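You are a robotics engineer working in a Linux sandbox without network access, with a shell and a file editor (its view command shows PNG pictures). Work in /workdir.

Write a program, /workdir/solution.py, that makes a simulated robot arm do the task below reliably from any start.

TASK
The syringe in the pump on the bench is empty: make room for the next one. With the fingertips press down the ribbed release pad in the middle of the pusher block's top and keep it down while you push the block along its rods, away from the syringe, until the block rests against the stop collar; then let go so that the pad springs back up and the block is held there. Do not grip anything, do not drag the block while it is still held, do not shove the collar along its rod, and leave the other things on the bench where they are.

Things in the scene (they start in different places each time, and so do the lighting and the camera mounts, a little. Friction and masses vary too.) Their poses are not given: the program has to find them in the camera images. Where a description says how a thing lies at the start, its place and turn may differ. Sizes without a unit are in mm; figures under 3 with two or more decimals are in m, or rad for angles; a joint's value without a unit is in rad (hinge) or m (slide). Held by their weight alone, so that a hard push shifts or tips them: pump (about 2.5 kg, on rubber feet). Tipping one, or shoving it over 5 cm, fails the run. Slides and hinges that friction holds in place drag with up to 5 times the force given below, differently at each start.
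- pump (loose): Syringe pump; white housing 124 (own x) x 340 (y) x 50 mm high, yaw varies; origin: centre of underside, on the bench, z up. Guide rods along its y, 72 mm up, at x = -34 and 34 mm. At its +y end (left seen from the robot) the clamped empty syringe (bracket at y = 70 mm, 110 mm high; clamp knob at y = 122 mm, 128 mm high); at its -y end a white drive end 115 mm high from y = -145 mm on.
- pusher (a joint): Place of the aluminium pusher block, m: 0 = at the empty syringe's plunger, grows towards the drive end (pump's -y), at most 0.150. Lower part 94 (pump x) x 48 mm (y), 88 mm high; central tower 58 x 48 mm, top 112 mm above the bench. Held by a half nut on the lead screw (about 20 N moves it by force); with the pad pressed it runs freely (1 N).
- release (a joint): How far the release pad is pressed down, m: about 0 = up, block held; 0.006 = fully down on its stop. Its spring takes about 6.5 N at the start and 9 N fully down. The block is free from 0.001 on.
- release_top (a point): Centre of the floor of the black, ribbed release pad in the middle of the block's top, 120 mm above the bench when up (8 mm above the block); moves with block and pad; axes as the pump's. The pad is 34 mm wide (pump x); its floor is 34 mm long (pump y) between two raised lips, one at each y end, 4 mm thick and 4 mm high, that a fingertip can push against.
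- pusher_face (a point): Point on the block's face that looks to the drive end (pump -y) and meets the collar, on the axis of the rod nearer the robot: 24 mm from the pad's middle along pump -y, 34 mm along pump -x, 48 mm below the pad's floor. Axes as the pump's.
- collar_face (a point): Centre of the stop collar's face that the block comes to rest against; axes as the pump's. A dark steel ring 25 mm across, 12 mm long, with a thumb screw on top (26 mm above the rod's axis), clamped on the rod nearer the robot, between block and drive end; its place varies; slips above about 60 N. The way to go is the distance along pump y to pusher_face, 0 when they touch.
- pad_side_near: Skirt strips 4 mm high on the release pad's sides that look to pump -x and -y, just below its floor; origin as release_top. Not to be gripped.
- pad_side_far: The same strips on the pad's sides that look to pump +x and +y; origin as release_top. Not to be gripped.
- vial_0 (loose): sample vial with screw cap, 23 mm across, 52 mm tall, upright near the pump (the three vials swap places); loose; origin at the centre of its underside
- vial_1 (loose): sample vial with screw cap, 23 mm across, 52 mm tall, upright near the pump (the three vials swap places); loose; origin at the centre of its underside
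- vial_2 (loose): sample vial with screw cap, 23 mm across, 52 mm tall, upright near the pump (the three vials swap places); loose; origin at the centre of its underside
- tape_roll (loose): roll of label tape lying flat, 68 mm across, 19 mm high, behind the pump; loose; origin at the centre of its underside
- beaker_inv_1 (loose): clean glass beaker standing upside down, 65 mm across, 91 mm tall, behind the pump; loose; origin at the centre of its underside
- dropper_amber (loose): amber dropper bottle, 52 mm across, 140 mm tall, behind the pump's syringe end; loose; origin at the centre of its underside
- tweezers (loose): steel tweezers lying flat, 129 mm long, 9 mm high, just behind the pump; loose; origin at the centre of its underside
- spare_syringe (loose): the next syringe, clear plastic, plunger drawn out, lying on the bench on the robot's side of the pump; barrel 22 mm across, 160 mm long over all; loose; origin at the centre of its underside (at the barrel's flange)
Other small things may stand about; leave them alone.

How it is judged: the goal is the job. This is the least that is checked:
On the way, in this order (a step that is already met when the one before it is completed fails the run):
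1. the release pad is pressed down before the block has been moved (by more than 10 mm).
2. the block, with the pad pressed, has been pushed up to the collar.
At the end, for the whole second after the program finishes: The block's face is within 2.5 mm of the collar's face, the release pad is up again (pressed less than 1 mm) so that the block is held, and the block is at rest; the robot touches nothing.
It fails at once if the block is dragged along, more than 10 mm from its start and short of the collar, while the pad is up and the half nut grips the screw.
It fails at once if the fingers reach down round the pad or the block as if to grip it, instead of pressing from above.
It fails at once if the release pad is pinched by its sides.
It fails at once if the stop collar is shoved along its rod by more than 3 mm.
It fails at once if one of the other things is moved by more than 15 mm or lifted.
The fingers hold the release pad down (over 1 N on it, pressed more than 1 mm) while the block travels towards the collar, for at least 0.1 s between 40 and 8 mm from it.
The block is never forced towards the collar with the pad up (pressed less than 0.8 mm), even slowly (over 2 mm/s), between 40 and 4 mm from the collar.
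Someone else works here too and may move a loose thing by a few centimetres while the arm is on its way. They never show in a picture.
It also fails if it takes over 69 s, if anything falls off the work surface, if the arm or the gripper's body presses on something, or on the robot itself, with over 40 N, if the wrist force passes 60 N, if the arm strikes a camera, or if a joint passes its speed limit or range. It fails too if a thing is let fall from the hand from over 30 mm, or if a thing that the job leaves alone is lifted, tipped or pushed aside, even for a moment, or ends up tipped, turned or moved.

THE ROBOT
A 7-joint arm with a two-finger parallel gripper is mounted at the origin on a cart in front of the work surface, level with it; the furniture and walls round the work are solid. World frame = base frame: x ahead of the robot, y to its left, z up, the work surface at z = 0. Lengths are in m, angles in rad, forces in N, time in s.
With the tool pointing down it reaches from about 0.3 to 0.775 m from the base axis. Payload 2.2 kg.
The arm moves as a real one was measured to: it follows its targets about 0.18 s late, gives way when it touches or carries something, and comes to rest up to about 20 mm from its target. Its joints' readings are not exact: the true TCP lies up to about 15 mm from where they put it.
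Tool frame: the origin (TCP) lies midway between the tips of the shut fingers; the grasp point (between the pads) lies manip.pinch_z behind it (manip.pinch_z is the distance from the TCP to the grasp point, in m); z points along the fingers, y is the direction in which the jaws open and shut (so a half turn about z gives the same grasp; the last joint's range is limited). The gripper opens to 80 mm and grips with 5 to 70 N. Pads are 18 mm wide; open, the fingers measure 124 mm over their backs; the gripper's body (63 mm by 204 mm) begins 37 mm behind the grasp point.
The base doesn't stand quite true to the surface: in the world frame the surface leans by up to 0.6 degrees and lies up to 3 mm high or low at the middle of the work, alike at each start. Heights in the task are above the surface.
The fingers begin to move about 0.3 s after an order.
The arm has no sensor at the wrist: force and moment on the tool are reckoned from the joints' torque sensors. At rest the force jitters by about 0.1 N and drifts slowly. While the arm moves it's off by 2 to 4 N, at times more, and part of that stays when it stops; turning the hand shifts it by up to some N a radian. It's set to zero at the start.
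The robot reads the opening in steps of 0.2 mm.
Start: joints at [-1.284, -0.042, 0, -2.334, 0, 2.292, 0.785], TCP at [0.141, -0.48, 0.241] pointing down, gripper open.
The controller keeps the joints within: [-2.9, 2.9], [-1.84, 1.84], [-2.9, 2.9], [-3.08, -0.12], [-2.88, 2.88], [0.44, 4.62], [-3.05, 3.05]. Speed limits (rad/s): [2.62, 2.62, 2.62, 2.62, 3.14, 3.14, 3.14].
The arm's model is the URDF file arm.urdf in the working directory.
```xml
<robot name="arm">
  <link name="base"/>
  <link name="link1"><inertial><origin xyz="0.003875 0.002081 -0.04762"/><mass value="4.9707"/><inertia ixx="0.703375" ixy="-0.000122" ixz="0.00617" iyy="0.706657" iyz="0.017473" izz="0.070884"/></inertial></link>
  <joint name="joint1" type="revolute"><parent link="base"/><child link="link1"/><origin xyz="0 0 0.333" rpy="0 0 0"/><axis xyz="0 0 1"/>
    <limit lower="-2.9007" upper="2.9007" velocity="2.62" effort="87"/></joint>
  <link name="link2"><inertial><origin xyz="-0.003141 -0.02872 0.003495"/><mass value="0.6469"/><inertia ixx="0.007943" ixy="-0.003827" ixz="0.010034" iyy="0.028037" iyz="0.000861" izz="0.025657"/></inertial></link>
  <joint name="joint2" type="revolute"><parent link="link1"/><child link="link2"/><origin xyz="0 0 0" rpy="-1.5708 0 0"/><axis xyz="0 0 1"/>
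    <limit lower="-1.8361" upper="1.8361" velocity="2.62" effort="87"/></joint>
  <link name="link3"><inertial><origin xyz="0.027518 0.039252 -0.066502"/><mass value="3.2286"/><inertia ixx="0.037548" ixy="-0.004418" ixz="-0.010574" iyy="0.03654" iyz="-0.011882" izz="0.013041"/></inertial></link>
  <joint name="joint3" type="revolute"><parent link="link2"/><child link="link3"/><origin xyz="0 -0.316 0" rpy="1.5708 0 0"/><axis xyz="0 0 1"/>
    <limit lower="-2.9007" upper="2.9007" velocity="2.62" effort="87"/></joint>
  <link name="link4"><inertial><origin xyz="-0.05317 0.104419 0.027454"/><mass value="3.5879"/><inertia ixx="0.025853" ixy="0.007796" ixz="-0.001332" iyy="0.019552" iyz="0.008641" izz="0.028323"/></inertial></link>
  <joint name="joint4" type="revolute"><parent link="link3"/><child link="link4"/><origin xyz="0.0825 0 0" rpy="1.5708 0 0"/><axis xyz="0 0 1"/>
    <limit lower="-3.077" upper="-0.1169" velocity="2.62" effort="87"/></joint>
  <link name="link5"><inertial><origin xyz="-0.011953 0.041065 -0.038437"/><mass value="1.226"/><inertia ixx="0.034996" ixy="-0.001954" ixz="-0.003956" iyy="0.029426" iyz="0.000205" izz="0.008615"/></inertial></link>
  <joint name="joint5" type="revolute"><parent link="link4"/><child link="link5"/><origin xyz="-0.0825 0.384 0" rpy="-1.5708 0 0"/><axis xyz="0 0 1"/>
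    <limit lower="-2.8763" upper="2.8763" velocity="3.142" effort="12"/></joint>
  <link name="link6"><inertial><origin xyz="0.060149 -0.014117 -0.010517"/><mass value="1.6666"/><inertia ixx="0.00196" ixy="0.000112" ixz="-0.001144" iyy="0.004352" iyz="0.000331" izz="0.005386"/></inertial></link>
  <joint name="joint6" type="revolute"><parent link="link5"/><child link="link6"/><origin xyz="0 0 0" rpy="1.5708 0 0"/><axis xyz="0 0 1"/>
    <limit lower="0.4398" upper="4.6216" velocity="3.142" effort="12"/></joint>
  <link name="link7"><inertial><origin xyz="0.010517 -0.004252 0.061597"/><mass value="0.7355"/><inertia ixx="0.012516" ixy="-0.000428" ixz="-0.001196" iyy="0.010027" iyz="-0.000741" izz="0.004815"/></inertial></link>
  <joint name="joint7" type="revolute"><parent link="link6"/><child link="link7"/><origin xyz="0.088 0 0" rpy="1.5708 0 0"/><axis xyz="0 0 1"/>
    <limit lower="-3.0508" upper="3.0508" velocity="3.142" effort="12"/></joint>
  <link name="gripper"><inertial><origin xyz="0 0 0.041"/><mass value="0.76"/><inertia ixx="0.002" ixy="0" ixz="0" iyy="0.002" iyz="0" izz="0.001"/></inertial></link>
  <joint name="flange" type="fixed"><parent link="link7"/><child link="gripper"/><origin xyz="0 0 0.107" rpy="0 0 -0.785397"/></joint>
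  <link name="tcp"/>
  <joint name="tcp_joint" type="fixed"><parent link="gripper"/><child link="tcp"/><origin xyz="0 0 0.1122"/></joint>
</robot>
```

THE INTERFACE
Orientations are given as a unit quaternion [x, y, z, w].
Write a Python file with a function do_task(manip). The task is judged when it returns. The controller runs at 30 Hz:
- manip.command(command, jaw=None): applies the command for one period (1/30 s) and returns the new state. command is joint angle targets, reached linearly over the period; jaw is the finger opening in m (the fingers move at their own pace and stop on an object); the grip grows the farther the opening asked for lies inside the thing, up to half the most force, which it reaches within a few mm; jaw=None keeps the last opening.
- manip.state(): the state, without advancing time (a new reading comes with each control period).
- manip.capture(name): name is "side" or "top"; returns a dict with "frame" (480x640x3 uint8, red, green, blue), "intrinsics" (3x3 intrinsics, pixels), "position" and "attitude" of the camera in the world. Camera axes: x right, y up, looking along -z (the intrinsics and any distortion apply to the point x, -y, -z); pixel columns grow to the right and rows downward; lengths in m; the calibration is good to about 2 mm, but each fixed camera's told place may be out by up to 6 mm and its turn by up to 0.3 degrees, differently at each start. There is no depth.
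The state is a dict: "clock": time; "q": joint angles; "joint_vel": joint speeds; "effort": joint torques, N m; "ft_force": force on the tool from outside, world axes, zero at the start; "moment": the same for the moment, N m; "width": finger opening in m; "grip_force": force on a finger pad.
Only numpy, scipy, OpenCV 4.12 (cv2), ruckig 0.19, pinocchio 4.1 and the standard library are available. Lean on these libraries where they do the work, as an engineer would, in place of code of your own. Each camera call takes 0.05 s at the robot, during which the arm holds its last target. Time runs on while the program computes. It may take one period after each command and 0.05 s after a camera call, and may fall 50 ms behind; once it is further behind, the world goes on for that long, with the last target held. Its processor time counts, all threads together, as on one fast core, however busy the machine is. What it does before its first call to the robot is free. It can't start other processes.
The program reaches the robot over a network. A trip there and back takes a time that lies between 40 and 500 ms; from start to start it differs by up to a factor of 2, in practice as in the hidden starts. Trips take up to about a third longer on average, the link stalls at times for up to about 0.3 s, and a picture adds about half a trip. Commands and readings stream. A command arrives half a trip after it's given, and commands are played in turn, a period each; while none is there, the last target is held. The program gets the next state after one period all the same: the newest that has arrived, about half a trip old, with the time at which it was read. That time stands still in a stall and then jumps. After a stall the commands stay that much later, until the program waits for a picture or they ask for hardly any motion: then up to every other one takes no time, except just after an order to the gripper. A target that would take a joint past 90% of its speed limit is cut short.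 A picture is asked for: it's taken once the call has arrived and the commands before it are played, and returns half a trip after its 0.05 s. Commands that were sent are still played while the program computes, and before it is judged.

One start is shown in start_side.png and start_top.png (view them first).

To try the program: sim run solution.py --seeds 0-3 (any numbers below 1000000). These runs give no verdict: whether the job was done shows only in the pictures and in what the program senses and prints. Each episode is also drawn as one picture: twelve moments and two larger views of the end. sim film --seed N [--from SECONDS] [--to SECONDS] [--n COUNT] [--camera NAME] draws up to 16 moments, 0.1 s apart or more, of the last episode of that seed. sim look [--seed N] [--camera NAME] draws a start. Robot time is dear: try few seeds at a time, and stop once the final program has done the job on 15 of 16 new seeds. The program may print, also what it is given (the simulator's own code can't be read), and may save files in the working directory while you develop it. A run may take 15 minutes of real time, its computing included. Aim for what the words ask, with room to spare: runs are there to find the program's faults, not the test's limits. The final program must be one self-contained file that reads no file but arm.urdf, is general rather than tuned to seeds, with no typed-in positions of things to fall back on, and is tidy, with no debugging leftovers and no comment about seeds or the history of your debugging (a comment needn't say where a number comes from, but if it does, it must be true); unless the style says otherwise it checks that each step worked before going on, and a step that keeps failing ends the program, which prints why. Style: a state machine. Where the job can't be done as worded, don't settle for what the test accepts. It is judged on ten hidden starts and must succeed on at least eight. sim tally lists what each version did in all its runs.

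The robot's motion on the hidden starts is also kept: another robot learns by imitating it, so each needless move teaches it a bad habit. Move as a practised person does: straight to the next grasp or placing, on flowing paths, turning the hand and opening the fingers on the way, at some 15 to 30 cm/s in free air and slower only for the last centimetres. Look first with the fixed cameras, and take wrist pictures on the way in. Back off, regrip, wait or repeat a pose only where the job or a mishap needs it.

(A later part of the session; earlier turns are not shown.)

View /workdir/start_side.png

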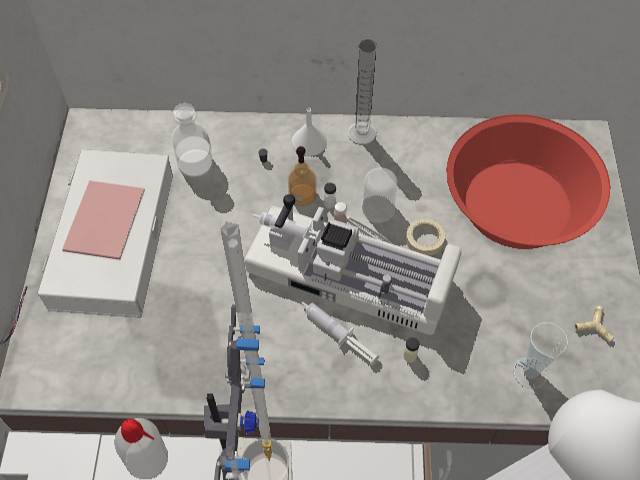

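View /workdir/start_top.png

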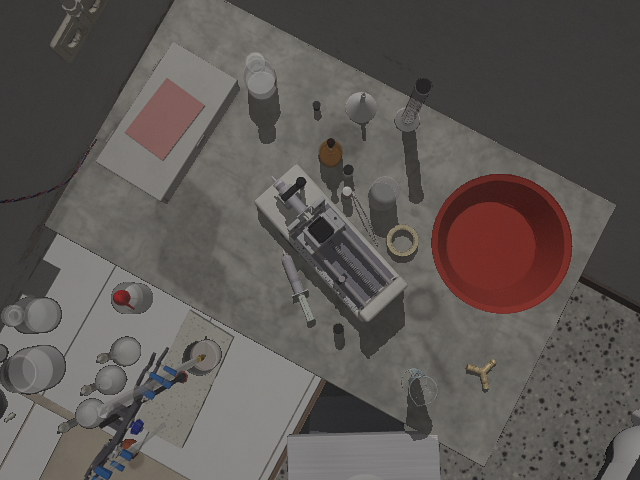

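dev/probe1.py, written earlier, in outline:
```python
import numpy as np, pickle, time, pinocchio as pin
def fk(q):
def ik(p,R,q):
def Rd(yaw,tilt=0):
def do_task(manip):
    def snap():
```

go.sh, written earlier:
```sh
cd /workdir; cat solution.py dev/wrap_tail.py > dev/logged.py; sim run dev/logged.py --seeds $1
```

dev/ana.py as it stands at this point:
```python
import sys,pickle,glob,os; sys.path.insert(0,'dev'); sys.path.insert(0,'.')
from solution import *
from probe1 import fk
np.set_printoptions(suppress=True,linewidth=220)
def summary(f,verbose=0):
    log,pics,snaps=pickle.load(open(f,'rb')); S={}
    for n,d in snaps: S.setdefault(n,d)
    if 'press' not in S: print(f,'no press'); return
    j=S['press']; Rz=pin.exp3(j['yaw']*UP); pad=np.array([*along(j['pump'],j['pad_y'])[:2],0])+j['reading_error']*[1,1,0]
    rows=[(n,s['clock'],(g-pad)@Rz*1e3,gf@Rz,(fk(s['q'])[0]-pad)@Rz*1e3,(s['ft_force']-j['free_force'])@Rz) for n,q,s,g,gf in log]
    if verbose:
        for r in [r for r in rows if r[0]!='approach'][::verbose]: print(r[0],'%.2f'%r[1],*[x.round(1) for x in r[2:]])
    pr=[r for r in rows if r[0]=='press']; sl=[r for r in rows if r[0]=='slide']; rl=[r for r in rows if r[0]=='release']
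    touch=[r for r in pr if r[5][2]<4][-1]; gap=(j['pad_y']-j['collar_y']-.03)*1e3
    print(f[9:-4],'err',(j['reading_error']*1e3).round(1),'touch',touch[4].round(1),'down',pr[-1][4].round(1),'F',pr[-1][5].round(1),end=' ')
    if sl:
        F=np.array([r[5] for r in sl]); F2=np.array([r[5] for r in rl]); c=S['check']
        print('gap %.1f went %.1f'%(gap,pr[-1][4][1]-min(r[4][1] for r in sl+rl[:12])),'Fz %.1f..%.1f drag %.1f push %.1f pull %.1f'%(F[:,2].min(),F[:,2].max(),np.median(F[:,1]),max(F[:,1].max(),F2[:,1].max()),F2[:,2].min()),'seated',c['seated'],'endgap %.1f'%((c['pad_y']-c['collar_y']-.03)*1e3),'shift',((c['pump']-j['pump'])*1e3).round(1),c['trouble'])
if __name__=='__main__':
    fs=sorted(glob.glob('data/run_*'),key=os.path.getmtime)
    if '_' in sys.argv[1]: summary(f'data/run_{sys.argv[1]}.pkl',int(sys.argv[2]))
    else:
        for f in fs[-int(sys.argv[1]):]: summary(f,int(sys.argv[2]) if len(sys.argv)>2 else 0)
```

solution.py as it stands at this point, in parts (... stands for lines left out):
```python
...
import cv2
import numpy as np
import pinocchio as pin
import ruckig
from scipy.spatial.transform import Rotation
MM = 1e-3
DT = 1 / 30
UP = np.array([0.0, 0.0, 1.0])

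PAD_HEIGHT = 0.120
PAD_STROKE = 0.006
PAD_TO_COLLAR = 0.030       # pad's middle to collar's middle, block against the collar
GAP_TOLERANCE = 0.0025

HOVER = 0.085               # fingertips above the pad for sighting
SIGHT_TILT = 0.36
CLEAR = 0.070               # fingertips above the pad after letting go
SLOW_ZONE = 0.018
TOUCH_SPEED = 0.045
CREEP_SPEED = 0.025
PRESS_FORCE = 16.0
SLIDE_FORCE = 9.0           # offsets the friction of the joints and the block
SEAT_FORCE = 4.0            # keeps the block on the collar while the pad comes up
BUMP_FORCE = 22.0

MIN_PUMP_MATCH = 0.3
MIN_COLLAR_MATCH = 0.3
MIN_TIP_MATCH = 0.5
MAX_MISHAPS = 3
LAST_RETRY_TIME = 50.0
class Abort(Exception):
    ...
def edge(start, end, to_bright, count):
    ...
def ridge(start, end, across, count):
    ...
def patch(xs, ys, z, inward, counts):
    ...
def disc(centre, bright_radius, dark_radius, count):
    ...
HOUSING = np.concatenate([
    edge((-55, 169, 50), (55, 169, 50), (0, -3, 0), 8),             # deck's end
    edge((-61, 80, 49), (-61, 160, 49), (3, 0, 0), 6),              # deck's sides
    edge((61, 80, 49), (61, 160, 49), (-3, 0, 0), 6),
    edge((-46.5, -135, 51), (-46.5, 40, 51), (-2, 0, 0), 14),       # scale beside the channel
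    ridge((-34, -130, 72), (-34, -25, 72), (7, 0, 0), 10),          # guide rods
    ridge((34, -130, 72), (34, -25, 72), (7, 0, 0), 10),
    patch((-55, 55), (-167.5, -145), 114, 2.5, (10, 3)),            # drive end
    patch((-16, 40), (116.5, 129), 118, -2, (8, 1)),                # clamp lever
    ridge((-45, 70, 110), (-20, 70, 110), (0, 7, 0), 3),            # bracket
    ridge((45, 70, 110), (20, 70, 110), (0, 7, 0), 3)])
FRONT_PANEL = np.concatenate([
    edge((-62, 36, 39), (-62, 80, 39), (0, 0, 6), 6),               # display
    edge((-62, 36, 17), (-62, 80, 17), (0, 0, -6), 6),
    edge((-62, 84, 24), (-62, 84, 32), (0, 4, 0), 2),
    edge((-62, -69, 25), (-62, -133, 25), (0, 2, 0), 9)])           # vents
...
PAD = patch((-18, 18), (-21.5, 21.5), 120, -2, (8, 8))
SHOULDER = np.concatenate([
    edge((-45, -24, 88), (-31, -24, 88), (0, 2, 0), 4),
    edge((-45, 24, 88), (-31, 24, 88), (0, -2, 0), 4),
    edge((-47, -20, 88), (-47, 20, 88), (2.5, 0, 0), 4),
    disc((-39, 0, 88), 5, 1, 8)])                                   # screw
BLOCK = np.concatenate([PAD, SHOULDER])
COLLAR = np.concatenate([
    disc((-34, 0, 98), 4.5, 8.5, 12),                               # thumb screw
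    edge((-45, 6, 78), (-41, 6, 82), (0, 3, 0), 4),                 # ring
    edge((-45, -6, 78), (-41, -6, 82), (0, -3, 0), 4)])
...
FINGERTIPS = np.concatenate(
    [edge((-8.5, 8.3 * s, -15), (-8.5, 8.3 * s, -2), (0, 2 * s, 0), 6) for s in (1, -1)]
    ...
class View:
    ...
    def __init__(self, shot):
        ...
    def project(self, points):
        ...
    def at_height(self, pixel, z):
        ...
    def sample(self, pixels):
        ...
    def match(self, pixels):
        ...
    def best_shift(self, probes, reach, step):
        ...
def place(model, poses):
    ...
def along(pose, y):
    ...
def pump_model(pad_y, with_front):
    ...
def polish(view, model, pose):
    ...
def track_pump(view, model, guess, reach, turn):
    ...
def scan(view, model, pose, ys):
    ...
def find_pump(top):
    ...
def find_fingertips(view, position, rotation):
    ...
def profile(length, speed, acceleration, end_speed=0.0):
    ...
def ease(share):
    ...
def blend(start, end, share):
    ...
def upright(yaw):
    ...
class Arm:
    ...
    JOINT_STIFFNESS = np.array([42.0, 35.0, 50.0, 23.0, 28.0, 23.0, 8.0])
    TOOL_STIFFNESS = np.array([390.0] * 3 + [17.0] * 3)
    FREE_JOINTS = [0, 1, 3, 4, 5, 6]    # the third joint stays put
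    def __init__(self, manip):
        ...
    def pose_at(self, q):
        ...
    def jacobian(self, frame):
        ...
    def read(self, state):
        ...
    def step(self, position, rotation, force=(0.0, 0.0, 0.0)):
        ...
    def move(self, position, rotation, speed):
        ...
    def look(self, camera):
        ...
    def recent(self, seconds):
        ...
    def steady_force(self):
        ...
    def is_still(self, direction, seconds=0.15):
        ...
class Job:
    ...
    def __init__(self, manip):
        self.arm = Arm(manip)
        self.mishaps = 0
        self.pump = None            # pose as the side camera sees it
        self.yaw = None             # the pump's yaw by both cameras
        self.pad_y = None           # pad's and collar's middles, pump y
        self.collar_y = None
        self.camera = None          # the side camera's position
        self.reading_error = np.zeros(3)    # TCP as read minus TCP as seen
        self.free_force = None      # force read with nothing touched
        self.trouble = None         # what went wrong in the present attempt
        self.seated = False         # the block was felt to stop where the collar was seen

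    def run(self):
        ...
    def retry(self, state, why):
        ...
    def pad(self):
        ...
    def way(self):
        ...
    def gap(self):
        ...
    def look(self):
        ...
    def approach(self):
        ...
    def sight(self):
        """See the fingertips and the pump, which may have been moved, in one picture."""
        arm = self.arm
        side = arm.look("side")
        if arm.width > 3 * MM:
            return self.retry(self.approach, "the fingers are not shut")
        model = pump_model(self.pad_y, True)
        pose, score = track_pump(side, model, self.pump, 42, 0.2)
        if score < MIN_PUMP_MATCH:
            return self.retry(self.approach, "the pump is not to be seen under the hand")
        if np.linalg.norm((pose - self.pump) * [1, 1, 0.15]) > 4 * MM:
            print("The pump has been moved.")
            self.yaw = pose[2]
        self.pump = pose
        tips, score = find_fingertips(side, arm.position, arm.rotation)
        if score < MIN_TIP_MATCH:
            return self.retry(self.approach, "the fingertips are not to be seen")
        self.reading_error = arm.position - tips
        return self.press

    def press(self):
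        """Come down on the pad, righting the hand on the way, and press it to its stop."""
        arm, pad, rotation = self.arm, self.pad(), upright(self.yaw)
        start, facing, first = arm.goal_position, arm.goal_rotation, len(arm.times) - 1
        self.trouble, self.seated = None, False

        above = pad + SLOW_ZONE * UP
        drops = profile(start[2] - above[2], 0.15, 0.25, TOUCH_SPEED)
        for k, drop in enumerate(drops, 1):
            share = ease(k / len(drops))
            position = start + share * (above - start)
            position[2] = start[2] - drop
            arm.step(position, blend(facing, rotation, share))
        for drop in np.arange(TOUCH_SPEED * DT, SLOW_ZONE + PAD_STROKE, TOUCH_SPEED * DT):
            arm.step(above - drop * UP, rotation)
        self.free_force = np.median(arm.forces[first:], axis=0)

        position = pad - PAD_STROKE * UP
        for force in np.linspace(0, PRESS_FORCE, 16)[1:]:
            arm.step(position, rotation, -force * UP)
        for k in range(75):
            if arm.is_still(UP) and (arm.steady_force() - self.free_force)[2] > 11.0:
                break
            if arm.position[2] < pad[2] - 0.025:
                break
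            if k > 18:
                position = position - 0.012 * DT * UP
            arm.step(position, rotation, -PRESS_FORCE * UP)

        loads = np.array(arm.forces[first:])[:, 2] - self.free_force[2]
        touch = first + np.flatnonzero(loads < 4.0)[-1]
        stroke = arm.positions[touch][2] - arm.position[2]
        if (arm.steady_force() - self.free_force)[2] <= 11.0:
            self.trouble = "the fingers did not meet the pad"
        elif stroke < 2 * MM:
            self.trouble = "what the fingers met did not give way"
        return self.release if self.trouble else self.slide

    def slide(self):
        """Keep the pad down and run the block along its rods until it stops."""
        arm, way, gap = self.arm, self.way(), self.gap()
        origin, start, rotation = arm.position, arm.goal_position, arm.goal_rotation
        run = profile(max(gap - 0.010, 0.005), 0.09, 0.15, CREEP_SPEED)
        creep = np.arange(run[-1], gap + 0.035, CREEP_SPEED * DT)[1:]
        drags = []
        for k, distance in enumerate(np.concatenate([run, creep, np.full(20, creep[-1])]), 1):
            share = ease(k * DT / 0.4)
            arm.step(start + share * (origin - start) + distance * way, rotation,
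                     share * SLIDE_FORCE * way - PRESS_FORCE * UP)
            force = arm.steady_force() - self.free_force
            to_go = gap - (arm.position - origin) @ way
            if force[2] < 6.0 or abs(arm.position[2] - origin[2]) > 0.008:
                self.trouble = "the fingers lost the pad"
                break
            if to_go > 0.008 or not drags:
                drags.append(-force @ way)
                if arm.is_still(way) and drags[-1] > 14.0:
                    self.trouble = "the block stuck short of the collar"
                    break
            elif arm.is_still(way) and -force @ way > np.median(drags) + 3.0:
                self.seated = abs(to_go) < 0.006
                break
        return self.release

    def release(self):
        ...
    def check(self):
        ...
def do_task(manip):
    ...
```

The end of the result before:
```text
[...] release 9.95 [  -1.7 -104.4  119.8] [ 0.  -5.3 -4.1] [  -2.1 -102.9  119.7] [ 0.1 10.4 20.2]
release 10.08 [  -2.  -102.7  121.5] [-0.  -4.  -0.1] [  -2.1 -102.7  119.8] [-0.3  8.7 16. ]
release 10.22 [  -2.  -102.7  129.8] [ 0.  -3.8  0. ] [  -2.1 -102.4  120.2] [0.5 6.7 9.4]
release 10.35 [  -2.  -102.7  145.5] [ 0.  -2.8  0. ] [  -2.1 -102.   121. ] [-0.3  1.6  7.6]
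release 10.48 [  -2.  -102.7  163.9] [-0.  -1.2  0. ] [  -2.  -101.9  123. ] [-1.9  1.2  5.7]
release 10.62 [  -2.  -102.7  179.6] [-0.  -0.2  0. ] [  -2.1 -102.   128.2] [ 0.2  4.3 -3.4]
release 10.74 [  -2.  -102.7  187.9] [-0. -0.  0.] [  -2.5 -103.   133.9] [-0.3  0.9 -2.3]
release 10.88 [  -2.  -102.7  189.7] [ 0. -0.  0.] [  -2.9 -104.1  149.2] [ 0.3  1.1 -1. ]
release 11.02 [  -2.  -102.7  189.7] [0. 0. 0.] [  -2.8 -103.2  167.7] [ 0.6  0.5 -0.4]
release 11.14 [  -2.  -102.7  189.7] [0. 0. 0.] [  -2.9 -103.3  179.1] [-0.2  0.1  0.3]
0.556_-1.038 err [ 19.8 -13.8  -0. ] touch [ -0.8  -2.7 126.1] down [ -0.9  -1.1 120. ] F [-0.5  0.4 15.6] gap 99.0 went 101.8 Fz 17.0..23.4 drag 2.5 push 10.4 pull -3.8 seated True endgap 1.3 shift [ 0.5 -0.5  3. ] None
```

```bash
cd /workdir; cat > dev/ends.py <<'E'
import sys,pickle,glob,os; sys.path.insert(0,'.')
from solution import *
def rect(v,im,o,z,xr,yr,res):
    X,Y=np.meshgrid(np.arange(xr[1],xr[0],-res),np.arange(yr[1],yr[0],-res),indexing='ij')
    P=np.stack([X,Y,X*0+z],-1)@pin.exp3(o[2]*UP).T+[o[0],o[1],0]; u=v.project(P).astype(np.float32)
    r=cv2.remap(im,u[...,0],u[...,1],cv2.INTER_CUBIC)[:,:,::-1]; return cv2.convertScaleAbs(r,alpha=235/np.percentile(r,99))
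fs=sorted(glob.glob('data/run_*'),key=os.path.getmtime)[-int(sys.argv[1]):]
A=[];B=[]
for f in fs:
    log,pics,snaps=pickle.load(open(f,'rb')); j=snaps[-1][1]; c=pics[-1][2]; v=View(c); y=j['collar_y']
    a=rect(v,c['frame'],j['pump'],.08,(-.07,.0),(y-.03,y+.07),.00025)[:280,:400].copy(); cv2.putText(a,f[9:-4],(5,15),0,.5,(0,0,255)); A.append(a)
    p=[p for p in pics if p[0]=='sight']
    if p:
        c,s=p[-1][2:]; v=View(c); from probe1 import fk
        P,R=fk(s['q']); tip,sc=find_fingertips(v,P,R); u=v.project(tip).astype(int); x0,y0=u[0]-50,u[1]-25
        z=cv2.resize(c['frame'][y0:y0+70,x0:x0+100,::-1],None,fx=4,fy=4,interpolation=cv2.INTER_CUBIC); j=[d for n,d in snaps if n=='sight'][-1]
        for pts in (FINGERTIPS@R.T+tip,place(PAD,along(j['pump'],j['pad_y']))[0]):
            for pr in (v.project(pts).mean(1)-[x0,y0]+.5)*4: cv2.circle(z,tuple(map(int,pr)),1,(0,255,0),-1)
        cv2.putText(z,'%.2f'%sc,(5,15),0,.5,(0,0,255)); B.append(z)
    else: B.append(a*0)
T=[np.vstack(x) for x in zip(B,A)]
while len(T)%4 and len(T)>4: T.append(T[0]*0)
cv2.imwrite('/tmp/ends.png',np.vstack([np.hstack(T[i:i+4]) for i in range(0,len(T),4)]))
E
python dev/ends.py 2
```

View /tmp/ends.png

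View /workdir/pics/film_13_1.png

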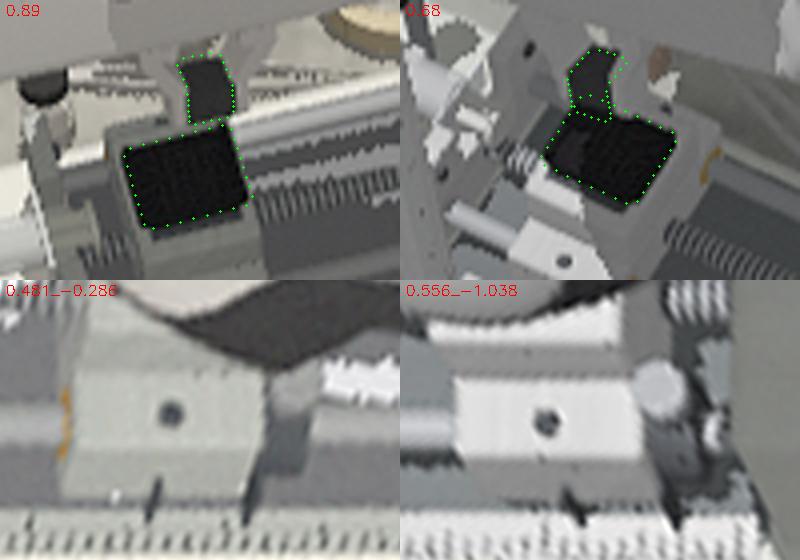

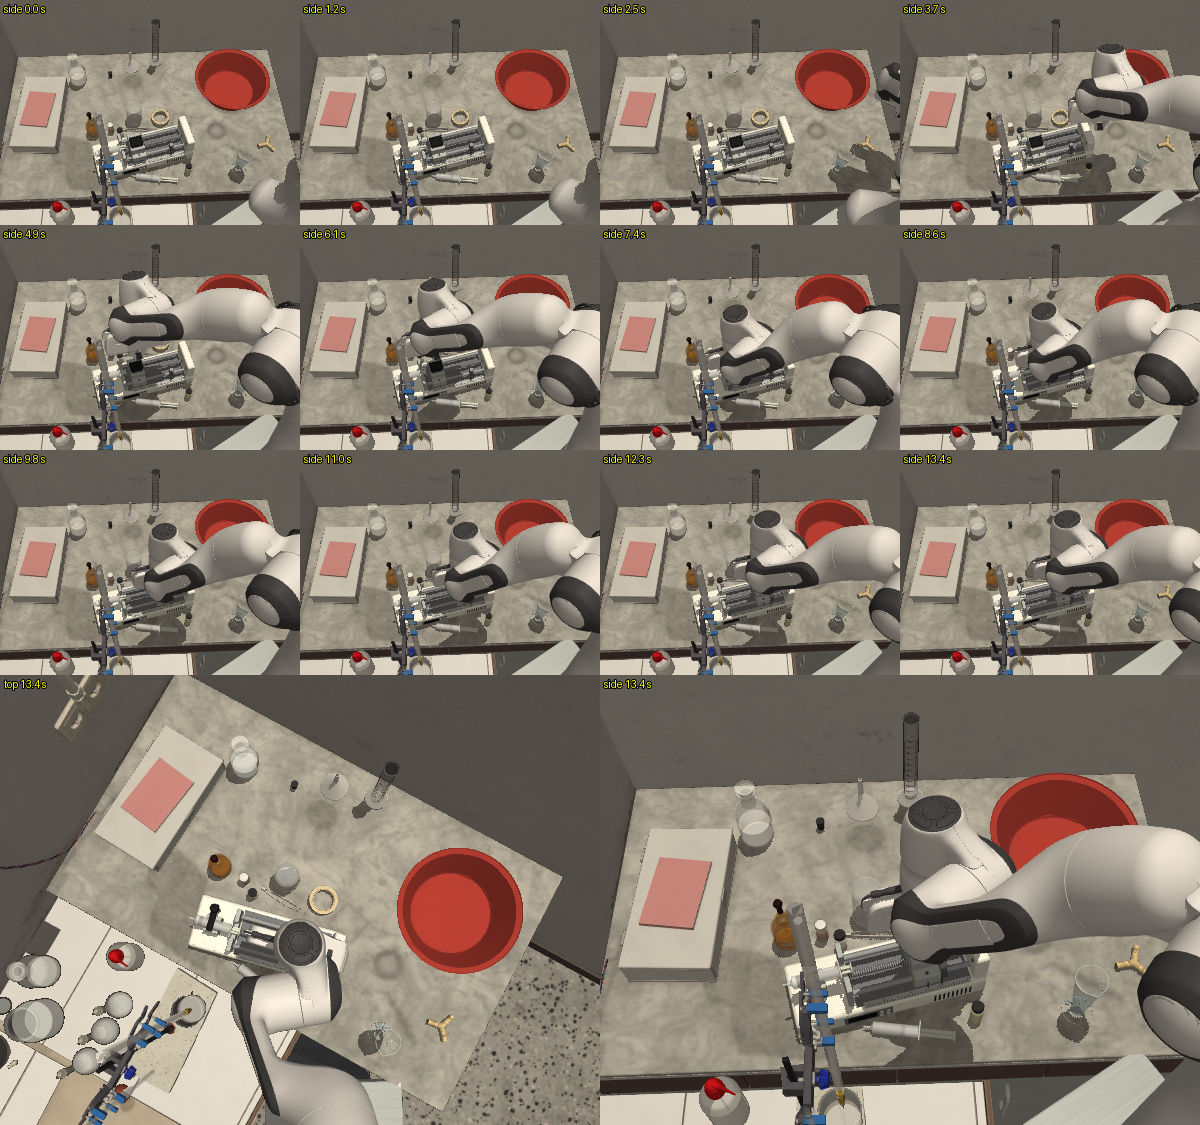

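```bash
cd /workdir; sim film --seed 1 --camera foo 2>&1 | tail -2; python - <<'E'
s=open('solution.py').read()
s=s.replace("HOVER = 0.085 ","HOVER = 0.095 ")
s=s.replace("PRESS_FORCE = 16.0\n","PRESS_FORCE = 15.0\nHOLD_FORCE = 11.0           # while sliding, when the joints' friction no longer takes a share\n")
s=s.replace("SEAT_FORCE = 4.0 ","SEAT_FORCE = 6.0 ")
s=s.replace("""share * SLIDE_FORCE * way - PRESS_FORCE * UP)""","""share * (SLIDE_FORCE * way - HOLD_FORCE * UP) - (1 - share) * PRESS_FORCE * UP)""")
open('solution.py','w').write(s)
E
sh dev/go.sh 2-7; python dev/ana.py 6; python dev/ends.py 6
```

View /tmp/ends.png

```text
refused: cameras: side, top
seed 2: ran (14.02 s, 0.23 s of it while the program computed)
  peaks (forces smoothed over 0.04 s; joint_speed as a share of its limit): {'wrist_N': 20.09, 'joint_speed': 0.27}
  printed:
    look 1.01; approach 4.69; sight 5.28; press 7.91; slide 10.41; release 11.94; Done: the block is seen 1.5 mm from the collar.
    check 12.55; 
    id 0.543_-0.975
seed 3: ran (14.27 s, 0.23 s of it while the program computed)
  peaks (forces smoothed over 0.04 s; joint_speed as a share of its limit): {'wrist_N': 20.67, 'joint_speed': 0.29}
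  printed:
    look 1.02; approach 4.84; sight 5.45; press 8.10; slide 10.63; release 12.17; Done: the block is seen 0.0 mm from the collar.
    check 12.79; 
    id 0.579_-0.575
seed 4: ran (12.5 s, 0.23 s of it while the program computed)
  peaks (forces smoothed over 0.04 s; joint_speed as a share of its limit): {'wrist_N': 22.2, 'joint_speed': 0.26}
  printed:
    look 0.63; approach 4.21; sight 4.65; press 7.05; slide 9.18; release 10.72; Done: the block is seen 0.8 mm from the collar.
    check 11.09; 
    id 0.535_-0.984
seed 5: ran (13.87 s, 0.21 s of it while the program computed)
  peaks (forces smoothed over 0.04 s; joint_speed as a share of its limit): {'wrist_N': 20.22, 'joint_speed': 0.26}
  printed:
    look 1.00; approach 4.63; sight 5.25; press 7.86; slide 10.26; release 11.79; Done: the block is seen -0.5 mm from the collar.
    check 12.40; 
    id 0.533_-0.820
seed 6: ran (12.61 s, 0.18 s of it while the program computed)
  peaks (forces smoothed over 0.04 s; joint_speed as a share of its limit): {'wrist_N': 22.1, 'joint_speed': 0.28}
  printed:
    look 0.65; approach 4.33; sight 4.72; press 7.12; slide 9.28; release 10.82; Done: the block is seen 0.3 mm from the collar.
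    check 11.20; 
    id 0.512_-0.746
seed 7: ran (13.42 s, 0.17 s of it while the program computed)
  peaks (forces smoothed over 0.04 s; joint_speed as a share of its limit): {'wrist_N': 20.58, 'joint_speed': 0.26}
  printed:
    look 0.73; approach 4.25; sight 4.68; press 7.24; slide 9.84; release 11.37; Done: the block is seen -0.8 mm from the collar.
    check 11.93; 
    id 0.534_-0.864
seed 2 drawn, picture: /workdir/pics/film_19_2.png
seed 3 drawn, picture: /workdir/pics/film_19_3.png
seed 4 drawn, picture: /workdir/pics/film_19_4.png
seed 5 drawn, picture: /workdir/pics/film_19_5.png
seed 6 drawn, picture: /workdir/pics/film_19_6.png
seed 7 drawn, picture: /workdir/pics/film_19_7.png
6 run
0.535_-0.984 err [12.1 -8.5  0. ] touch [ -1.1  -2.7 130.4] down [ -1.2  -2.7 123.6] F [-1.  -2.4 17.4] gap 72.3 went 73.9 Fz 15.9..22.2 drag 3.2 push 10.8 pull -1.3 seated True endgap 0.8 shift [-0.2 -0.3 -1.5] None
0.579_-0.575 err [ 7.7 -4.9 -0. ] touch [ -0.4   0.2 126.6] down [ -0.6   0.  120.2] F [-1.5 -0.8 18.1] gap 93.8 went 92.7 Fz 14.4..19.5 drag 3.9 push 14.4 pull -1.8 seated True endgap 0.0 shift [ 0.5  0.5 -4.5] None
0.533_-0.820 err [10.  -8.7  0. ] touch [ -1.5  -2.4 126.9] down [ -1.7  -1.1 120.3] F [-2.8 -1.9 14.6] gap 91.0 went 92.0 Fz 12.8..19.4 drag 1.3 push 11.7 pull -5.9 seated True endgap -0.5 shift [0.  0.8 0. ] None
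0.543_-0.975 err [  3.4 -14.2   0. ] touch [ -0.6  -1.7 127.3] down [ -0.8  -1.2 120.2] F [-0.6 -0.4 15.6] gap 94.5 went 95.6 Fz 14.8..20.2 drag 2.1 push 12.8 pull -6.3 seated True endgap 1.5 shift [0.  0.5 7.5] None
0.512_-0.746 err [ 5.6 -8.6 -0. ] touch [ -1.2  -2.6 129.6] down [ -1.3  -2.4 123.3] F [-1.4 -1.3 16.5] gap 76.8 went 78.4 Fz 15.3..22.5 drag 3.5 push 11.6 pull -1.8 seated True endgap 0.3 shift [-0.2  0.  -2. ] None
0.534_-0.864 err [  8.6 -11.5   0. ] touch [ -1.5  -2.5 130.7] down [ -1.5  -0.6 120.4] F [-0.3 -1.2 19. ] gap 112.5 went 114.3 Fz 15.5..21.6 drag 1.0 push 10.4 pull -5.6 seated True endgap -0.8 shift [ 0.8 -0.1  3.5] None
```

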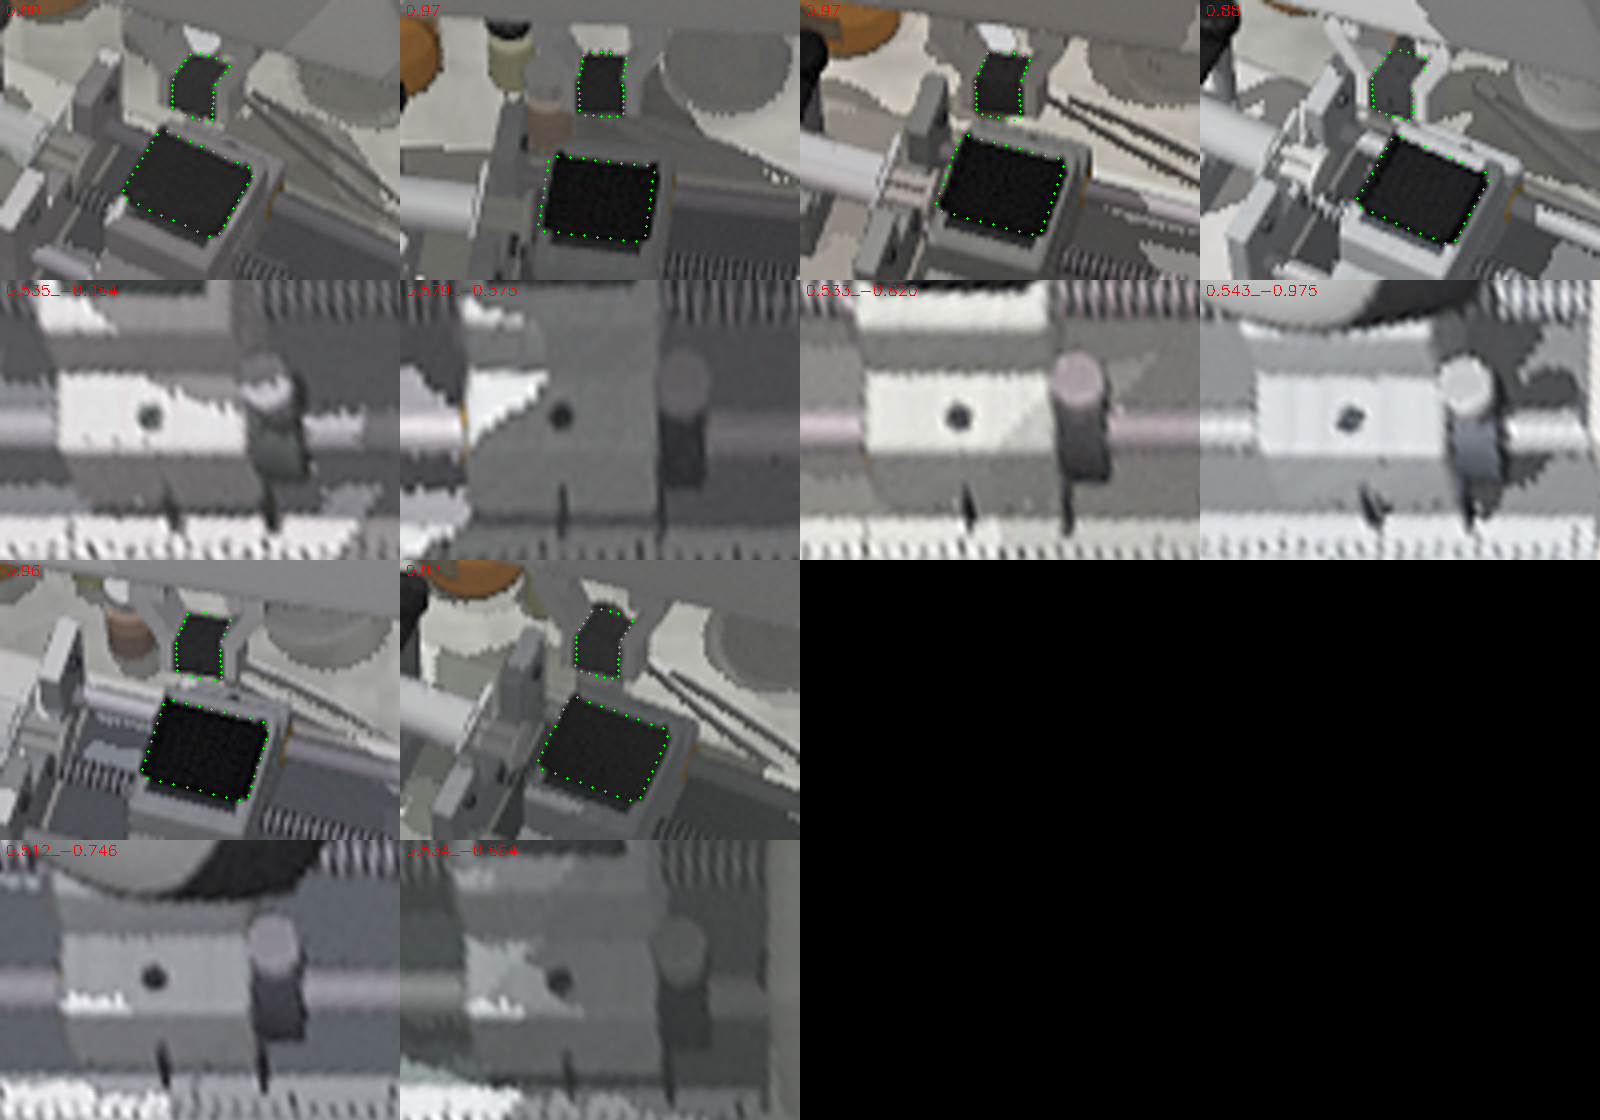

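```bash
cd /workdir; python - <<'E'
s=open('solution.py').read()
s=s.replace("HOVER = 0.095 ","READS_HIGH = 0.006          # the arm's height reading, as measured by touching the pad\nAIM_BACK = 0.004\nHOVER = 0.090 ")
s=s.replace("self.reading_error = np.zeros(3) ","self.reading_error = READS_HIGH * UP")
s=s.replace("find_fingertips(side, arm.position, arm.rotation)","find_fingertips(side, arm.position - READS_HIGH * UP, arm.rotation)")
s=s.replace("arm, pad, rotation = self.arm, self.pad(), upright(self.yaw)","arm, pad, rotation = self.arm, self.pad() - AIM_BACK * self.way(), upright(self.yaw)")
open('solution.py','w').write(s)
E
sed -i 's/find_fingertips(v,P,R)/find_fingertips(v,P-READS_HIGH*UP,R)/' dev/ends.py
sh dev/go.sh 8-11 | grep -v drawn; python dev/ana.py 4
sed -i 's/^AIM_BACK = .*/AIM_BACK = 0.008/' solution.py; sh dev/go.sh 12-15 | grep -v drawn; python dev/ana.py 4
```

```text
seed 8: ran (13.37 s, 0.22 s of it while the program computed)
  peaks (forces smoothed over 0.04 s; joint_speed as a share of its limit): {'wrist_N': 20.03, 'joint_speed': 0.26}
  printed:
    look 0.93; approach 4.47; sight 5.03; press 7.69; slide 9.82; release 11.37; Done: the block is seen 0.0 mm from the collar.
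    check 11.92; 
    id 0.532_-0.414
seed 9: ran (13.42 s, 0.21 s of it while the program computed)
  peaks (forces smoothed over 0.04 s; joint_speed as a share of its limit): {'wrist_N': 21.79, 'joint_speed': 0.32}
  printed:
    look 0.72; approach 4.48; sight 4.92; press 7.46; slide 10.03; release 11.56; Done: the block is seen -0.3 mm from the collar.
    check 11.99; 
    id 0.624_-0.416
seed 10: ran (12.65 s, 0.23 s of it while the program computed)
  peaks (forces smoothed over 0.04 s; joint_speed as a share of its limit): {'wrist_N': 18.96, 'joint_speed': 0.26}
  printed:
    look 0.65; approach 4.26; sight 4.64; press 7.19; slide 9.32; release 10.86; Done: the block is seen 1.0 mm from the collar.
    check 11.24; 
    id 0.574_-0.923
seed 11: ran (14.07 s, 0.22 s of it while the program computed)
  peaks (forces smoothed over 0.04 s; joint_speed as a share of its limit): {'wrist_N': 19.09, 'joint_speed': 0.28}
  printed:
    look 0.94; approach 4.55; sight 5.13; press 7.81; slide 10.51; release 12.04; Done: the block is seen 1.5 mm from the collar.
    check 12.61; 
    id 0.579_-1.020
4 run
0.574_-0.923 err [  7.7 -15.6   6. ] touch [ -1.5   1.6 127.1] down [ -1.7   1.4 120.6] F [-0.2 -0.4 17. ] gap 60.5 went 61.7 Fz 14.5..18.9 drag 4.6 push 13.1 pull -3.8 seated True endgap 1.0 shift [-0.8  0.3 -6. ] None
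0.532_-0.414 err [5.7 3.5 6. ] touch [ -2.2   2.6 127.5] down [ -2.4   2.5 120.2] F [-2.9 -0.6 20.2] gap 66.3 went 66.8 Fz 17.5..20.4 drag 2.8 push 11.6 pull -0.8 seated True endgap 0.0 shift [-0.2  0.2 -3. ] None
0.624_-0.416 err [ 11.4 -16.7   6. ] touch [  1.1   5.2 130.4] down [  0.7   5.1 123.2] F [ 0.5  1.  16.6] gap 101.8 went 104.9 Fz 10.4..23.7 drag 4.1 push 12.0 pull -1.0 seated True endgap -0.3 shift [ -0.  -0. -12.] None
0.579_-1.020 err [-3.4 -8.1  6. ] touch [ -1.    2.7 127.3] down [ -1.2   2.8 120.7] F [-0.6  0.1 16.7] gap 119.5 went 121.0 Fz 14.7..20.5 drag 1.3 push 10.8 pull -4.2 seated True endgap 1.5 shift [-0.4 -0.4 -2. ] None
seed 12: ran (13.67 s, 0.21 s of it while the program computed)
  peaks (forces smoothed over 0.04 s; joint_speed as a share of its limit): {'wrist_N': 19.16, 'joint_speed': 0.32}
  printed:
    look 0.84; approach 4.81; sight 5.32; press 7.89; slide 10.19; release 11.72; Done: the block is seen 1.8 mm from the collar.
    check 12.23; 
    id 0.589_-0.905
seed 13: ran (14.05 s, 0.2 s of it while the program computed)
  peaks (forces smoothed over 0.04 s; joint_speed as a share of its limit): {'wrist_N': 18.75, 'joint_speed': 0.35}
  printed:
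    look 0.81; approach 4.84; sight 5.33; press 7.89; slide 10.59; release 12.12; Done: the block is seen 1.5 mm from the collar.
    check 12.61; 
    id 0.605_-0.838
seed 14: ran (13.27 s, 0.22 s of it while the program computed)
  peaks (forces smoothed over 0.04 s; joint_speed as a share of its limit): {'wrist_N': 19.73, 'joint_speed': 0.27}
  printed:
    look 0.76; approach 4.49; sight 4.94; press 7.56; slide 9.85; release 11.39; Done: the block is seen -0.3 mm from the collar.
    check 11.84; 
    id 0.522_-0.356
seed 15: ran (13.82 s, 0.21 s of it while the program computed)
  peaks (forces smoothed over 0.04 s; joint_speed as a share of its limit): {'wrist_N': 19.55, 'joint_speed': 0.39}
  printed:
    look 0.93; approach 4.88; sight 5.44; press 8.05; slide 10.25; release 11.78; Done: the block is seen 0.8 mm from the collar.
    check 12.35; 
    id 0.663_-1.006
4 run
0.589_-0.905 err [  8.  -10.4   6. ] touch [ -0.3   8.9 130.4] down [ -0.5   8.6 123.4] F [-0.4 -0.8 17.5] gap 72.0 went 72.6 Fz 13.7..19.0 drag 4.1 push 13.6 pull -1.8 seated True endgap 1.8 shift [-0.5  0.   1.5] None
0.522_-0.356 err [ 5.3 -5.8  6. ] touch [ -2.    6.  126.9] down [ -2.1   5.9 119.8] F [-2.2 -1.  17.3] gap 80.5 went 83.4 Fz 15.7..19.6 drag 2.5 push 11.3 pull -1.4 seated True endgap -0.3 shift [-0.  -0.5 -6. ] None
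0.605_-0.838 err [11.5 -5.6  6. ] touch [ -0.2   9.8 130.3] down [ -0.4   9.6 123.5] F [-1.3  0.2 16.7] gap 123.8 went 124.0 Fz 14.1..18.2 drag 2.1 push 12.1 pull -2.6 seated True endgap 1.5 shift [-0.5 -0.2  0. ] None
0.663_-1.006 err [ 12.1 -10.    6. ] touch [  0.   10.9 131. ] down [ -0.2  10.6 124.1] F [-0.5  0.9 16.7] gap 60.3 went 60.5 Fz 15.6..18.6 drag 4.0 push 14.4 pull -1.9 seated True endgap 0.8 shift [-0.2  0.3 -3. ] None
```

```bash
cd /workdir; python dev/ana.py 0.624_-0.416 3 | head -60;  python dev/ana.py 0.663_-1.006 4 | head -22; python dev/ana.py 0.522_-0.356 4 | head -22
```

```text
press 5.07 [-17.  11. 216.] [0. 0. 0.] [-20.3   7.  209.6] [-0.2 -0.  -0. ]
press 5.16 [-16.4  10.8 215.5] [0. 0. 0.] [-20.3   7.  209.6] [-0.1 -0.1 -0.1]
press 5.25 [-15.2  10.3 213.5] [0. 0. 0.] [-20.3   7.  209.6] [-0.2  0.1  0.1]
press 5.35 [-13.5   9.6 209.2] [0. 0. 0.] [-20.3   7.  209.6] [-0.2 -0.1  0.1]
press 5.46 [-11.5   8.7 202.5] [0. 0. 0.] [-20.3   7.  209.5] [ 0.1 -0.2  0. ]
press 5.55 [ -9.3   7.8 193.5] [0. 0. 0.] [-20.3   7.  209.6] [-0.  -0.4 -0. ]
press 5.66 [ -7.    6.9 183. ] [0. 0. 0.] [-18.    8.1 209.5] [ 0.9 -0.2 -0.3]
press 5.76 [ -4.9   6.  172.2] [0. 0. 0.] [-12.9  10.  206.8] [1.1 0.8 1. ]
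press 5.86 [ -2.9   5.2 162.3] [0. 0. 0.] [ -7.5  10.7 199.4] [-0.6 -0.5 -0.2]
press 5.96 [ -1.4   4.6 154.4] [0. 0. 0.] [ -3.4  10.9 189.1] [-0.7  0.3 -0.4]
press 6.06 [ -0.4   4.2 148.6] [0. 0. 0.] [ -0.6  10.8 177.7] [ 0.2 -0.2 -0.2]
press 6.16 [  0.   4. 144.] [0. 0. 0.] [  1.2  10.3 166.3] [ 1.  -0.2 -0.8]
press 6.26 [  0.    4.  139.5] [0. 0. 0.] [  2.4   9.5 155.6] [-0.4  0.1 -0.2]
press 6.36 [  0.   4. 135.] [0. 0. 0.] [  3.    8.4 146.6] [-0.2  0.5 -0.8]
press 6.46 [  0.    4.  130.5] [0. 0. 0.] [  3.1   7.2 139.7] [ 0.6  0.2 -0.6]
press 6.56 [  0.   4. 126.] [0. 0. 0.] [  2.3   6.3 135.1] [-0.2  0.5 -1.1]
press 6.67 [  0.    4.  121.5] [0. 0. 0.] [  1.3   5.4 132.1] [0.6 0.3 0.2]
press 6.76 [  0.   4. 120.] [ 0.  0. -3.] [  1.1   5.2 130.7] [-0.2  0.2  1.9]
press 6.86 [  0.   4. 120.] [ 0.  0. -6.] [  1.1   5.2 130.2] [-1.  -0.8  4.3]
press 6.96 [  0.   4. 120.] [ 0.  0. -9.] [  1.1   5.3 129.7] [-0.9 -1.1  6.4]
press 7.06 [  0.   4. 120.] [  0.   0. -12.] [  0.9   5.2 128.8] [-0.3 -0.2  6.9]
press 7.15 [  0.   4. 120.] [  0.   0. -15.] [  0.8   5.1 127.2] [1.  0.4 7. ]
press 7.27 [  0.   4. 120.] [  0.   0. -15.] [  0.7   5.1 123.9] [1.2 2.4 8. ]
press 7.36 [  0.   4. 120.] [  0.   0. -15.] [  0.8   5.2 123.4] [-0.3 -0.  15.7]
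press 7.46 [  0.   4. 120.] [  0.   0. -15.] [  0.7   5.1 123.2] [ 0.5  1.  16.6]
slide 7.56 [  0.1   4.1 120.5] [ -0.   -1.4 -14.4] [ -0.    4.1 120.9] [ 4.4  1.9 10.6]
slide 7.66 [  0.3   3.6 121.6] [ -0.   -4.5 -13. ] [  0.2   4.2 120.6] [-0.6 -0.8 18.7]
slide 7.76 [  0.6   1.8 122.7] [ -0.   -7.6 -11.6] [  0.2   4.2 120.6] [-0.3 -0.3 19.4]
slide 7.86 [  0.7  -1.7 123.2] [ -0.  -9. -11.] [  0.2   4.2 120.6] [-0.5 -0.5 19.5]
slide 7.96 [  0.7  -6.8 123.2] [ -0.  -9. -11.] [  0.3   4.1 120.6] [-1.2  1.8 18.8]
slide 8.06 [  0.7 -13.4 123.2] [ -0.  -9. -11.] [  0.5   3.9 120.7] [-2.4  3.9 17. ]
slide 8.16 [  0.7 -21.3 123.2] [ -0.  -9. -11.] [  0.5   2.3 120.7] [-4.5  5.  17.9]
slide 8.26 [  0.7 -30.1 123.2] [ -0.  -9. -11.] [  0.5  -1.9 120.7] [-2.8  4.4 16.7]
slide 8.37 [  0.7 -39.  123.2] [ -0.  -9. -11.] [  0.4  -7.8 120.7] [-3.4  4.6 16.5]
slide 8.46 [  0.7 -47.9 123.2] [ -0.  -9. -11.] [  0.4 -13.9 120.8] [-3.1  4.2 15.9]
slide 8.56 [  0.7 -56.7 123.2] [ -0.  -9. -11.] [  0.2 -21.7 120.8] [-3.   5.3 15.4]
slide 8.66 [  0.7 -65.1 123.2] [ -0.  -9. -11.] [  0.1 -30.5 120.8] [-2.2  4.6 15.1]
slide 8.76 [  0.7 -72.2 123.2] [ -0.  -9. -11.] [ -0.  -39.7 120.9] [-3.3  4.6 15.2]
slide 8.86 [  0.7 -77.8 123.2] [ -0.  -9. -11.] [ -0.2 -49.  120.9] [-2.7  4.4 15.6]
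slide 8.96 [  0.7 -82.  123.2] [ -0.  -9. -11.] [ -0.3 -58.1 121. ] [-3.4  4.9 15.6]
slide 9.06 [  0.7 -85.  123.2] [ -0.  -9. -11.] [ -0.5 -66.9 121. ] [-3.9  3.6 16.7]
slide 9.16 [  0.7 -87.5 123.2] [ -0.  -9. -11.] [ -0.6 -74.8 121.1] [-3.1  4.9 16.7]
slide 9.26 [  0.7 -90.  123.2] [ -0.  -9. -11.] [ -0.8 -81.4 121.1] [-2.9  4.3 15.5]
slide 9.36 [  0.7 -92.5 123.2] [ -0.  -9. -11.] [ -0.9 -86.4 121.1] [-2.8  4.2 15.6]
slide 9.46 [  0.7 -95.  123.2] [ -0.  -9. -11.] [ -0.9 -90.  121.1] [-2.1  4.  16.3]
slide 9.56 [  0.7 -97.5 123.2] [ -0.  -9. -11.] [ -1.  -92.5 121.1] [-2.1  3.4 15.7]
slide 9.66 [   0.7 -100.   123.2] [ -0.  -9. -11.] [ -1.  -94.6 121.2] [-2.4  3.9 16.2]
slide 9.76 [   0.7 -102.5  123.2] [ -0.  -9. -11.] [ -1.  -96.8 121.2] [-3.2  4.1 16.1]
slide 9.86 [   0.7 -105.   123.2] [ -0.  -9. -11.] [ -1.1 -99.2 121.2] [-2.   4.  16.4]
slide 9.96 [   0.7 -107.5  123.2] [ -0.  -9. -11.] [ -1.  -99.6 121.2] [-1.8  7.8 14.2]
release 10.06 [   0.6 -109.   123.2] [  0.   -9.  -10.8] [ -1.  -99.6 121.2] [-2.2  8.3 14.2]
release 10.16 [   0.3 -107.1  122.8] [-0.  -8.4 -8.7] [ -1.  -99.7 121.2] [-2.3  9.3 14.6]
release 10.27 [  -0.2 -104.1  122.1] [-0.  -7.4 -5.2] [ -1.  -99.7 121.2] [-2.3 10.9 14.4]
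release 10.36 [  -0.7 -101.2  121.6] [ 0.  -6.5 -1.8] [ -1.  -99.8 121.2] [-2.  12.  13.9]
release 10.46 [ -1.  -99.6 123. ] [ 0. -6. -0.] [ -1.  -99.7 121.2] [-2.2 11.4 12.9]
release 10.57 [ -1.  -99.6 128.4] [ 0.  -5.8  0. ] [ -1.  -99.6 121.4] [-2.   9.3 10. ]
release 10.66 [ -1.  -99.6 138.4] [ 0.  -5.1  0. ] [ -0.9 -99.4 121.5] [-2.   7.4  7.7]
release 10.76 [ -1.  -99.6 151.5] [ 0.  -3.6  0. ] [ -0.8 -99.3 122.4] [-3.9  5.   8.1]
release 10.86 [ -1.  -99.6 165.4] [ 0.  -1.8  0. ] [ -0.7 -99.2 124.2] [-4.6  4.4  7.2]
release 10.96 [ -1.  -99.6 177.7] [ 0.  -0.6  0. ] [ -0.7 -99.2 127. ] [-4.4  4.2  5.6]
press 5.58 [-15.2  -4.9 216. ] [0. 0. 0.] [-15.6  -9.8 209.7] [-0.2 -0.1  0.1]
press 5.72 [-14.4  -4.2 215.1] [0. 0. 0.] [-15.7  -9.9 209.7] [-0.1  0.   0.1]
press 5.85 [-12.6  -2.7 210.9] [0. 0. 0.] [-15.6  -9.9 209.7] [-0.1 -0.4 -0.2]
press 5.98 [-10.3  -0.7 202.5] [0. 0. 0.] [-15.6  -9.9 209.7] [ 0.1 -0.3 -0.1]
press 6.12 [ -7.6   1.5 190.1] [0. 0. 0.] [-15.7  -9.9 209.7] [ 0.  -0.4 -0. ]
press 6.25 [ -5.    3.8 175.8] [0. 0. 0.] [-14.7  -8.1 209.7] [-0.2  0.2 -0. ]
press 6.38 [ -2.6   5.8 162.3] [0. 0. 0.] [-11.   -1.3 205.5] [-0.2  0.1  0.5]
press 6.52 [ -0.9   7.2 152.2] [0. 0. 0.] [ -6.7   4.7 194.2] [ 2.3 -0.1  0.1]
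press 6.64 [ -0.    8.  145.5] [0. 0. 0.] [ -3.9   8.8 181. ] [-0.6 -0.2 -0.9]
press 6.78 [  0.    8.  139.5] [0. 0. 0.] [ -2.1  11.6 166.2] [-0.7 -0.2 -0.2]
press 6.92 [  0.    8.  133.5] [0. 0. 0.] [ -0.6  12.8 151.6] [ 0.   0.5 -0.1]
press 7.05 [  0.    8.  127.5] [0. 0. 0.] [  0.3  12.7 141.1] [-0.2  0.7 -0.1]
press 7.18 [  0.    8.  121.5] [0. 0. 0.] [  0.2  11.6 134.3] [0.2 0.6 0.1]
press 7.32 [  0.   8. 120.] [ 0.  0. -4.] [  0.1  10.9 131.1] [-0.9 -1.4  3.3]
press 7.45 [  0.   8. 120.] [ 0.  0. -8.] [  0.   10.9 130.8] [-1.  -0.6  4.5]
press 7.58 [  0.   8. 120.] [  0.   0. -12.] [  0.   10.9 129.8] [-0.8 -0.3  6.8]
press 7.72 [  0.   8. 120.] [  0.   0. -15.] [ -0.1  10.7 127.9] [-0.   1.1  7. ]
press 7.85 [  0.   8. 120.] [  0.   0. -15.] [ -0.2  10.6 125. ] [1.8 3.2 9.1]
press 7.98 [  0.   8. 120.] [  0.   0. -15.] [ -0.2  10.7 124.2] [-0.8  0.  15.7]
slide 8.12 [ -0.    8.2 120.3] [  0.   -0.7 -14.7] [ -0.2  10.5 124.1] [-0.1  1.8 17.8]
slide 8.24 [ -0.1   8.4 122.1] [  0.   -4.5 -13. ] [ -0.2  10.5 124. ] [-0.1  1.7 18.2]
slide 8.38 [ -0.2   6.4 123.8] [  0.   -8.3 -11.3] [ -0.2  10.5 124. ] [-0.1  1.7 18.1]
press 5.09 [ -6.7   3.5 216. ] [0. 0. 0.] [ -9.6  -1.6 209.3] [-0.3  0.   0. ]
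press 5.22 [ -6.3   3.7 215.1] [0. 0. 0.] [ -9.6  -1.6 209.3] [ 0. -0. -0.]
press 5.36 [ -5.5   4.2 210.9] [0. 0. 0.] [ -9.6  -1.6 209.3] [ 0.1 -0.  -0.4]
press 5.49 [ -4.5   4.9 202.5] [0. 0. 0.] [ -9.6  -1.6 209.3] [ 0.3 -0.3 -0.2]
press 5.62 [ -3.3   5.7 190.1] [0. 0. 0.] [ -9.6  -1.5 209.3] [-0.3 -0.4 -1.4]
press 5.76 [ -2.2   6.5 175.8] [0. 0. 0.] [ -6.4   1.4 209. ] [ 0.2 -0.5  0.9]
press 5.89 [ -1.2   7.2 162.3] [0. 0. 0.] [ -2.    4.5 202.7] [ 0.2 -0.2  1. ]
press 6.02 [ -0.4   7.7 152.2] [0. 0. 0.] [ -0.1   6.5 191.4] [ 0.2 -0.4  0.9]
press 6.15 [ -0.    8.  145.5] [0. 0. 0.] [  0.2   7.6 177.4] [0.4 0.1 0.2]
press 6.28 [  0.    8.  139.5] [0. 0. 0.] [ -0.4   7.6 164.2] [-0.4 -0.4  1.4]
press 6.42 [  0.    8.  133.5] [0. 0. 0.] [ -0.9   7.3 153.1] [-0.3  0.1  0.5]
press 6.55 [  0.    8.  127.5] [0. 0. 0.] [ -1.6   7.  145. ] [-0.4  0.2 -0.1]
press 6.68 [  0.    8.  121.5] [0. 0. 0.] [ -2.1   6.6 139.4] [-0.1  0.6  0.2]
press 6.82 [  0.   8. 120.] [ 0.  0. -4.] [ -2.1   6.5 134.7] [-0.1 -1.2 -0.6]
press 6.96 [  0.   8. 120.] [ 0.  0. -8.] [ -2.    6.5 129. ] [-0.5 -3.2  2.5]
press 7.09 [  0.   8. 120.] [  0.   0. -12.] [ -1.9   6.  124.8] [-1.8 -2.3  5.6]
press 7.22 [  0.   8. 120.] [  0.   0. -15.] [ -2.    5.9 123.3] [-0.3 -0.8  8.1]
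press 7.36 [  0.   8. 120.] [  0.   0. -15.] [ -2.1   5.8 120.7] [0.2 0.6 8.3]
press 7.48 [  0.   8. 120.] [  0.   0. -15.] [ -2.1   5.9 119.9] [-2.5 -1.5 16.8]
slide 7.62 [ -0.2   7.8 120. ] [  0.   -0.7 -14.7] [ -2.1   5.8 119.8] [-2.2 -1.1 17.2]
slide 7.76 [ -1.1   6.  119.9] [ -0.   -4.5 -13. ] [ -2.1   5.8 119.8] [-2.1 -1.  17.2]
slide 7.88 [ -2.    1.8 119.8] [ -0.   -8.3 -11.3] [ -2.1   5.8 119.8] [-2.2 -1.1 17.3]
```

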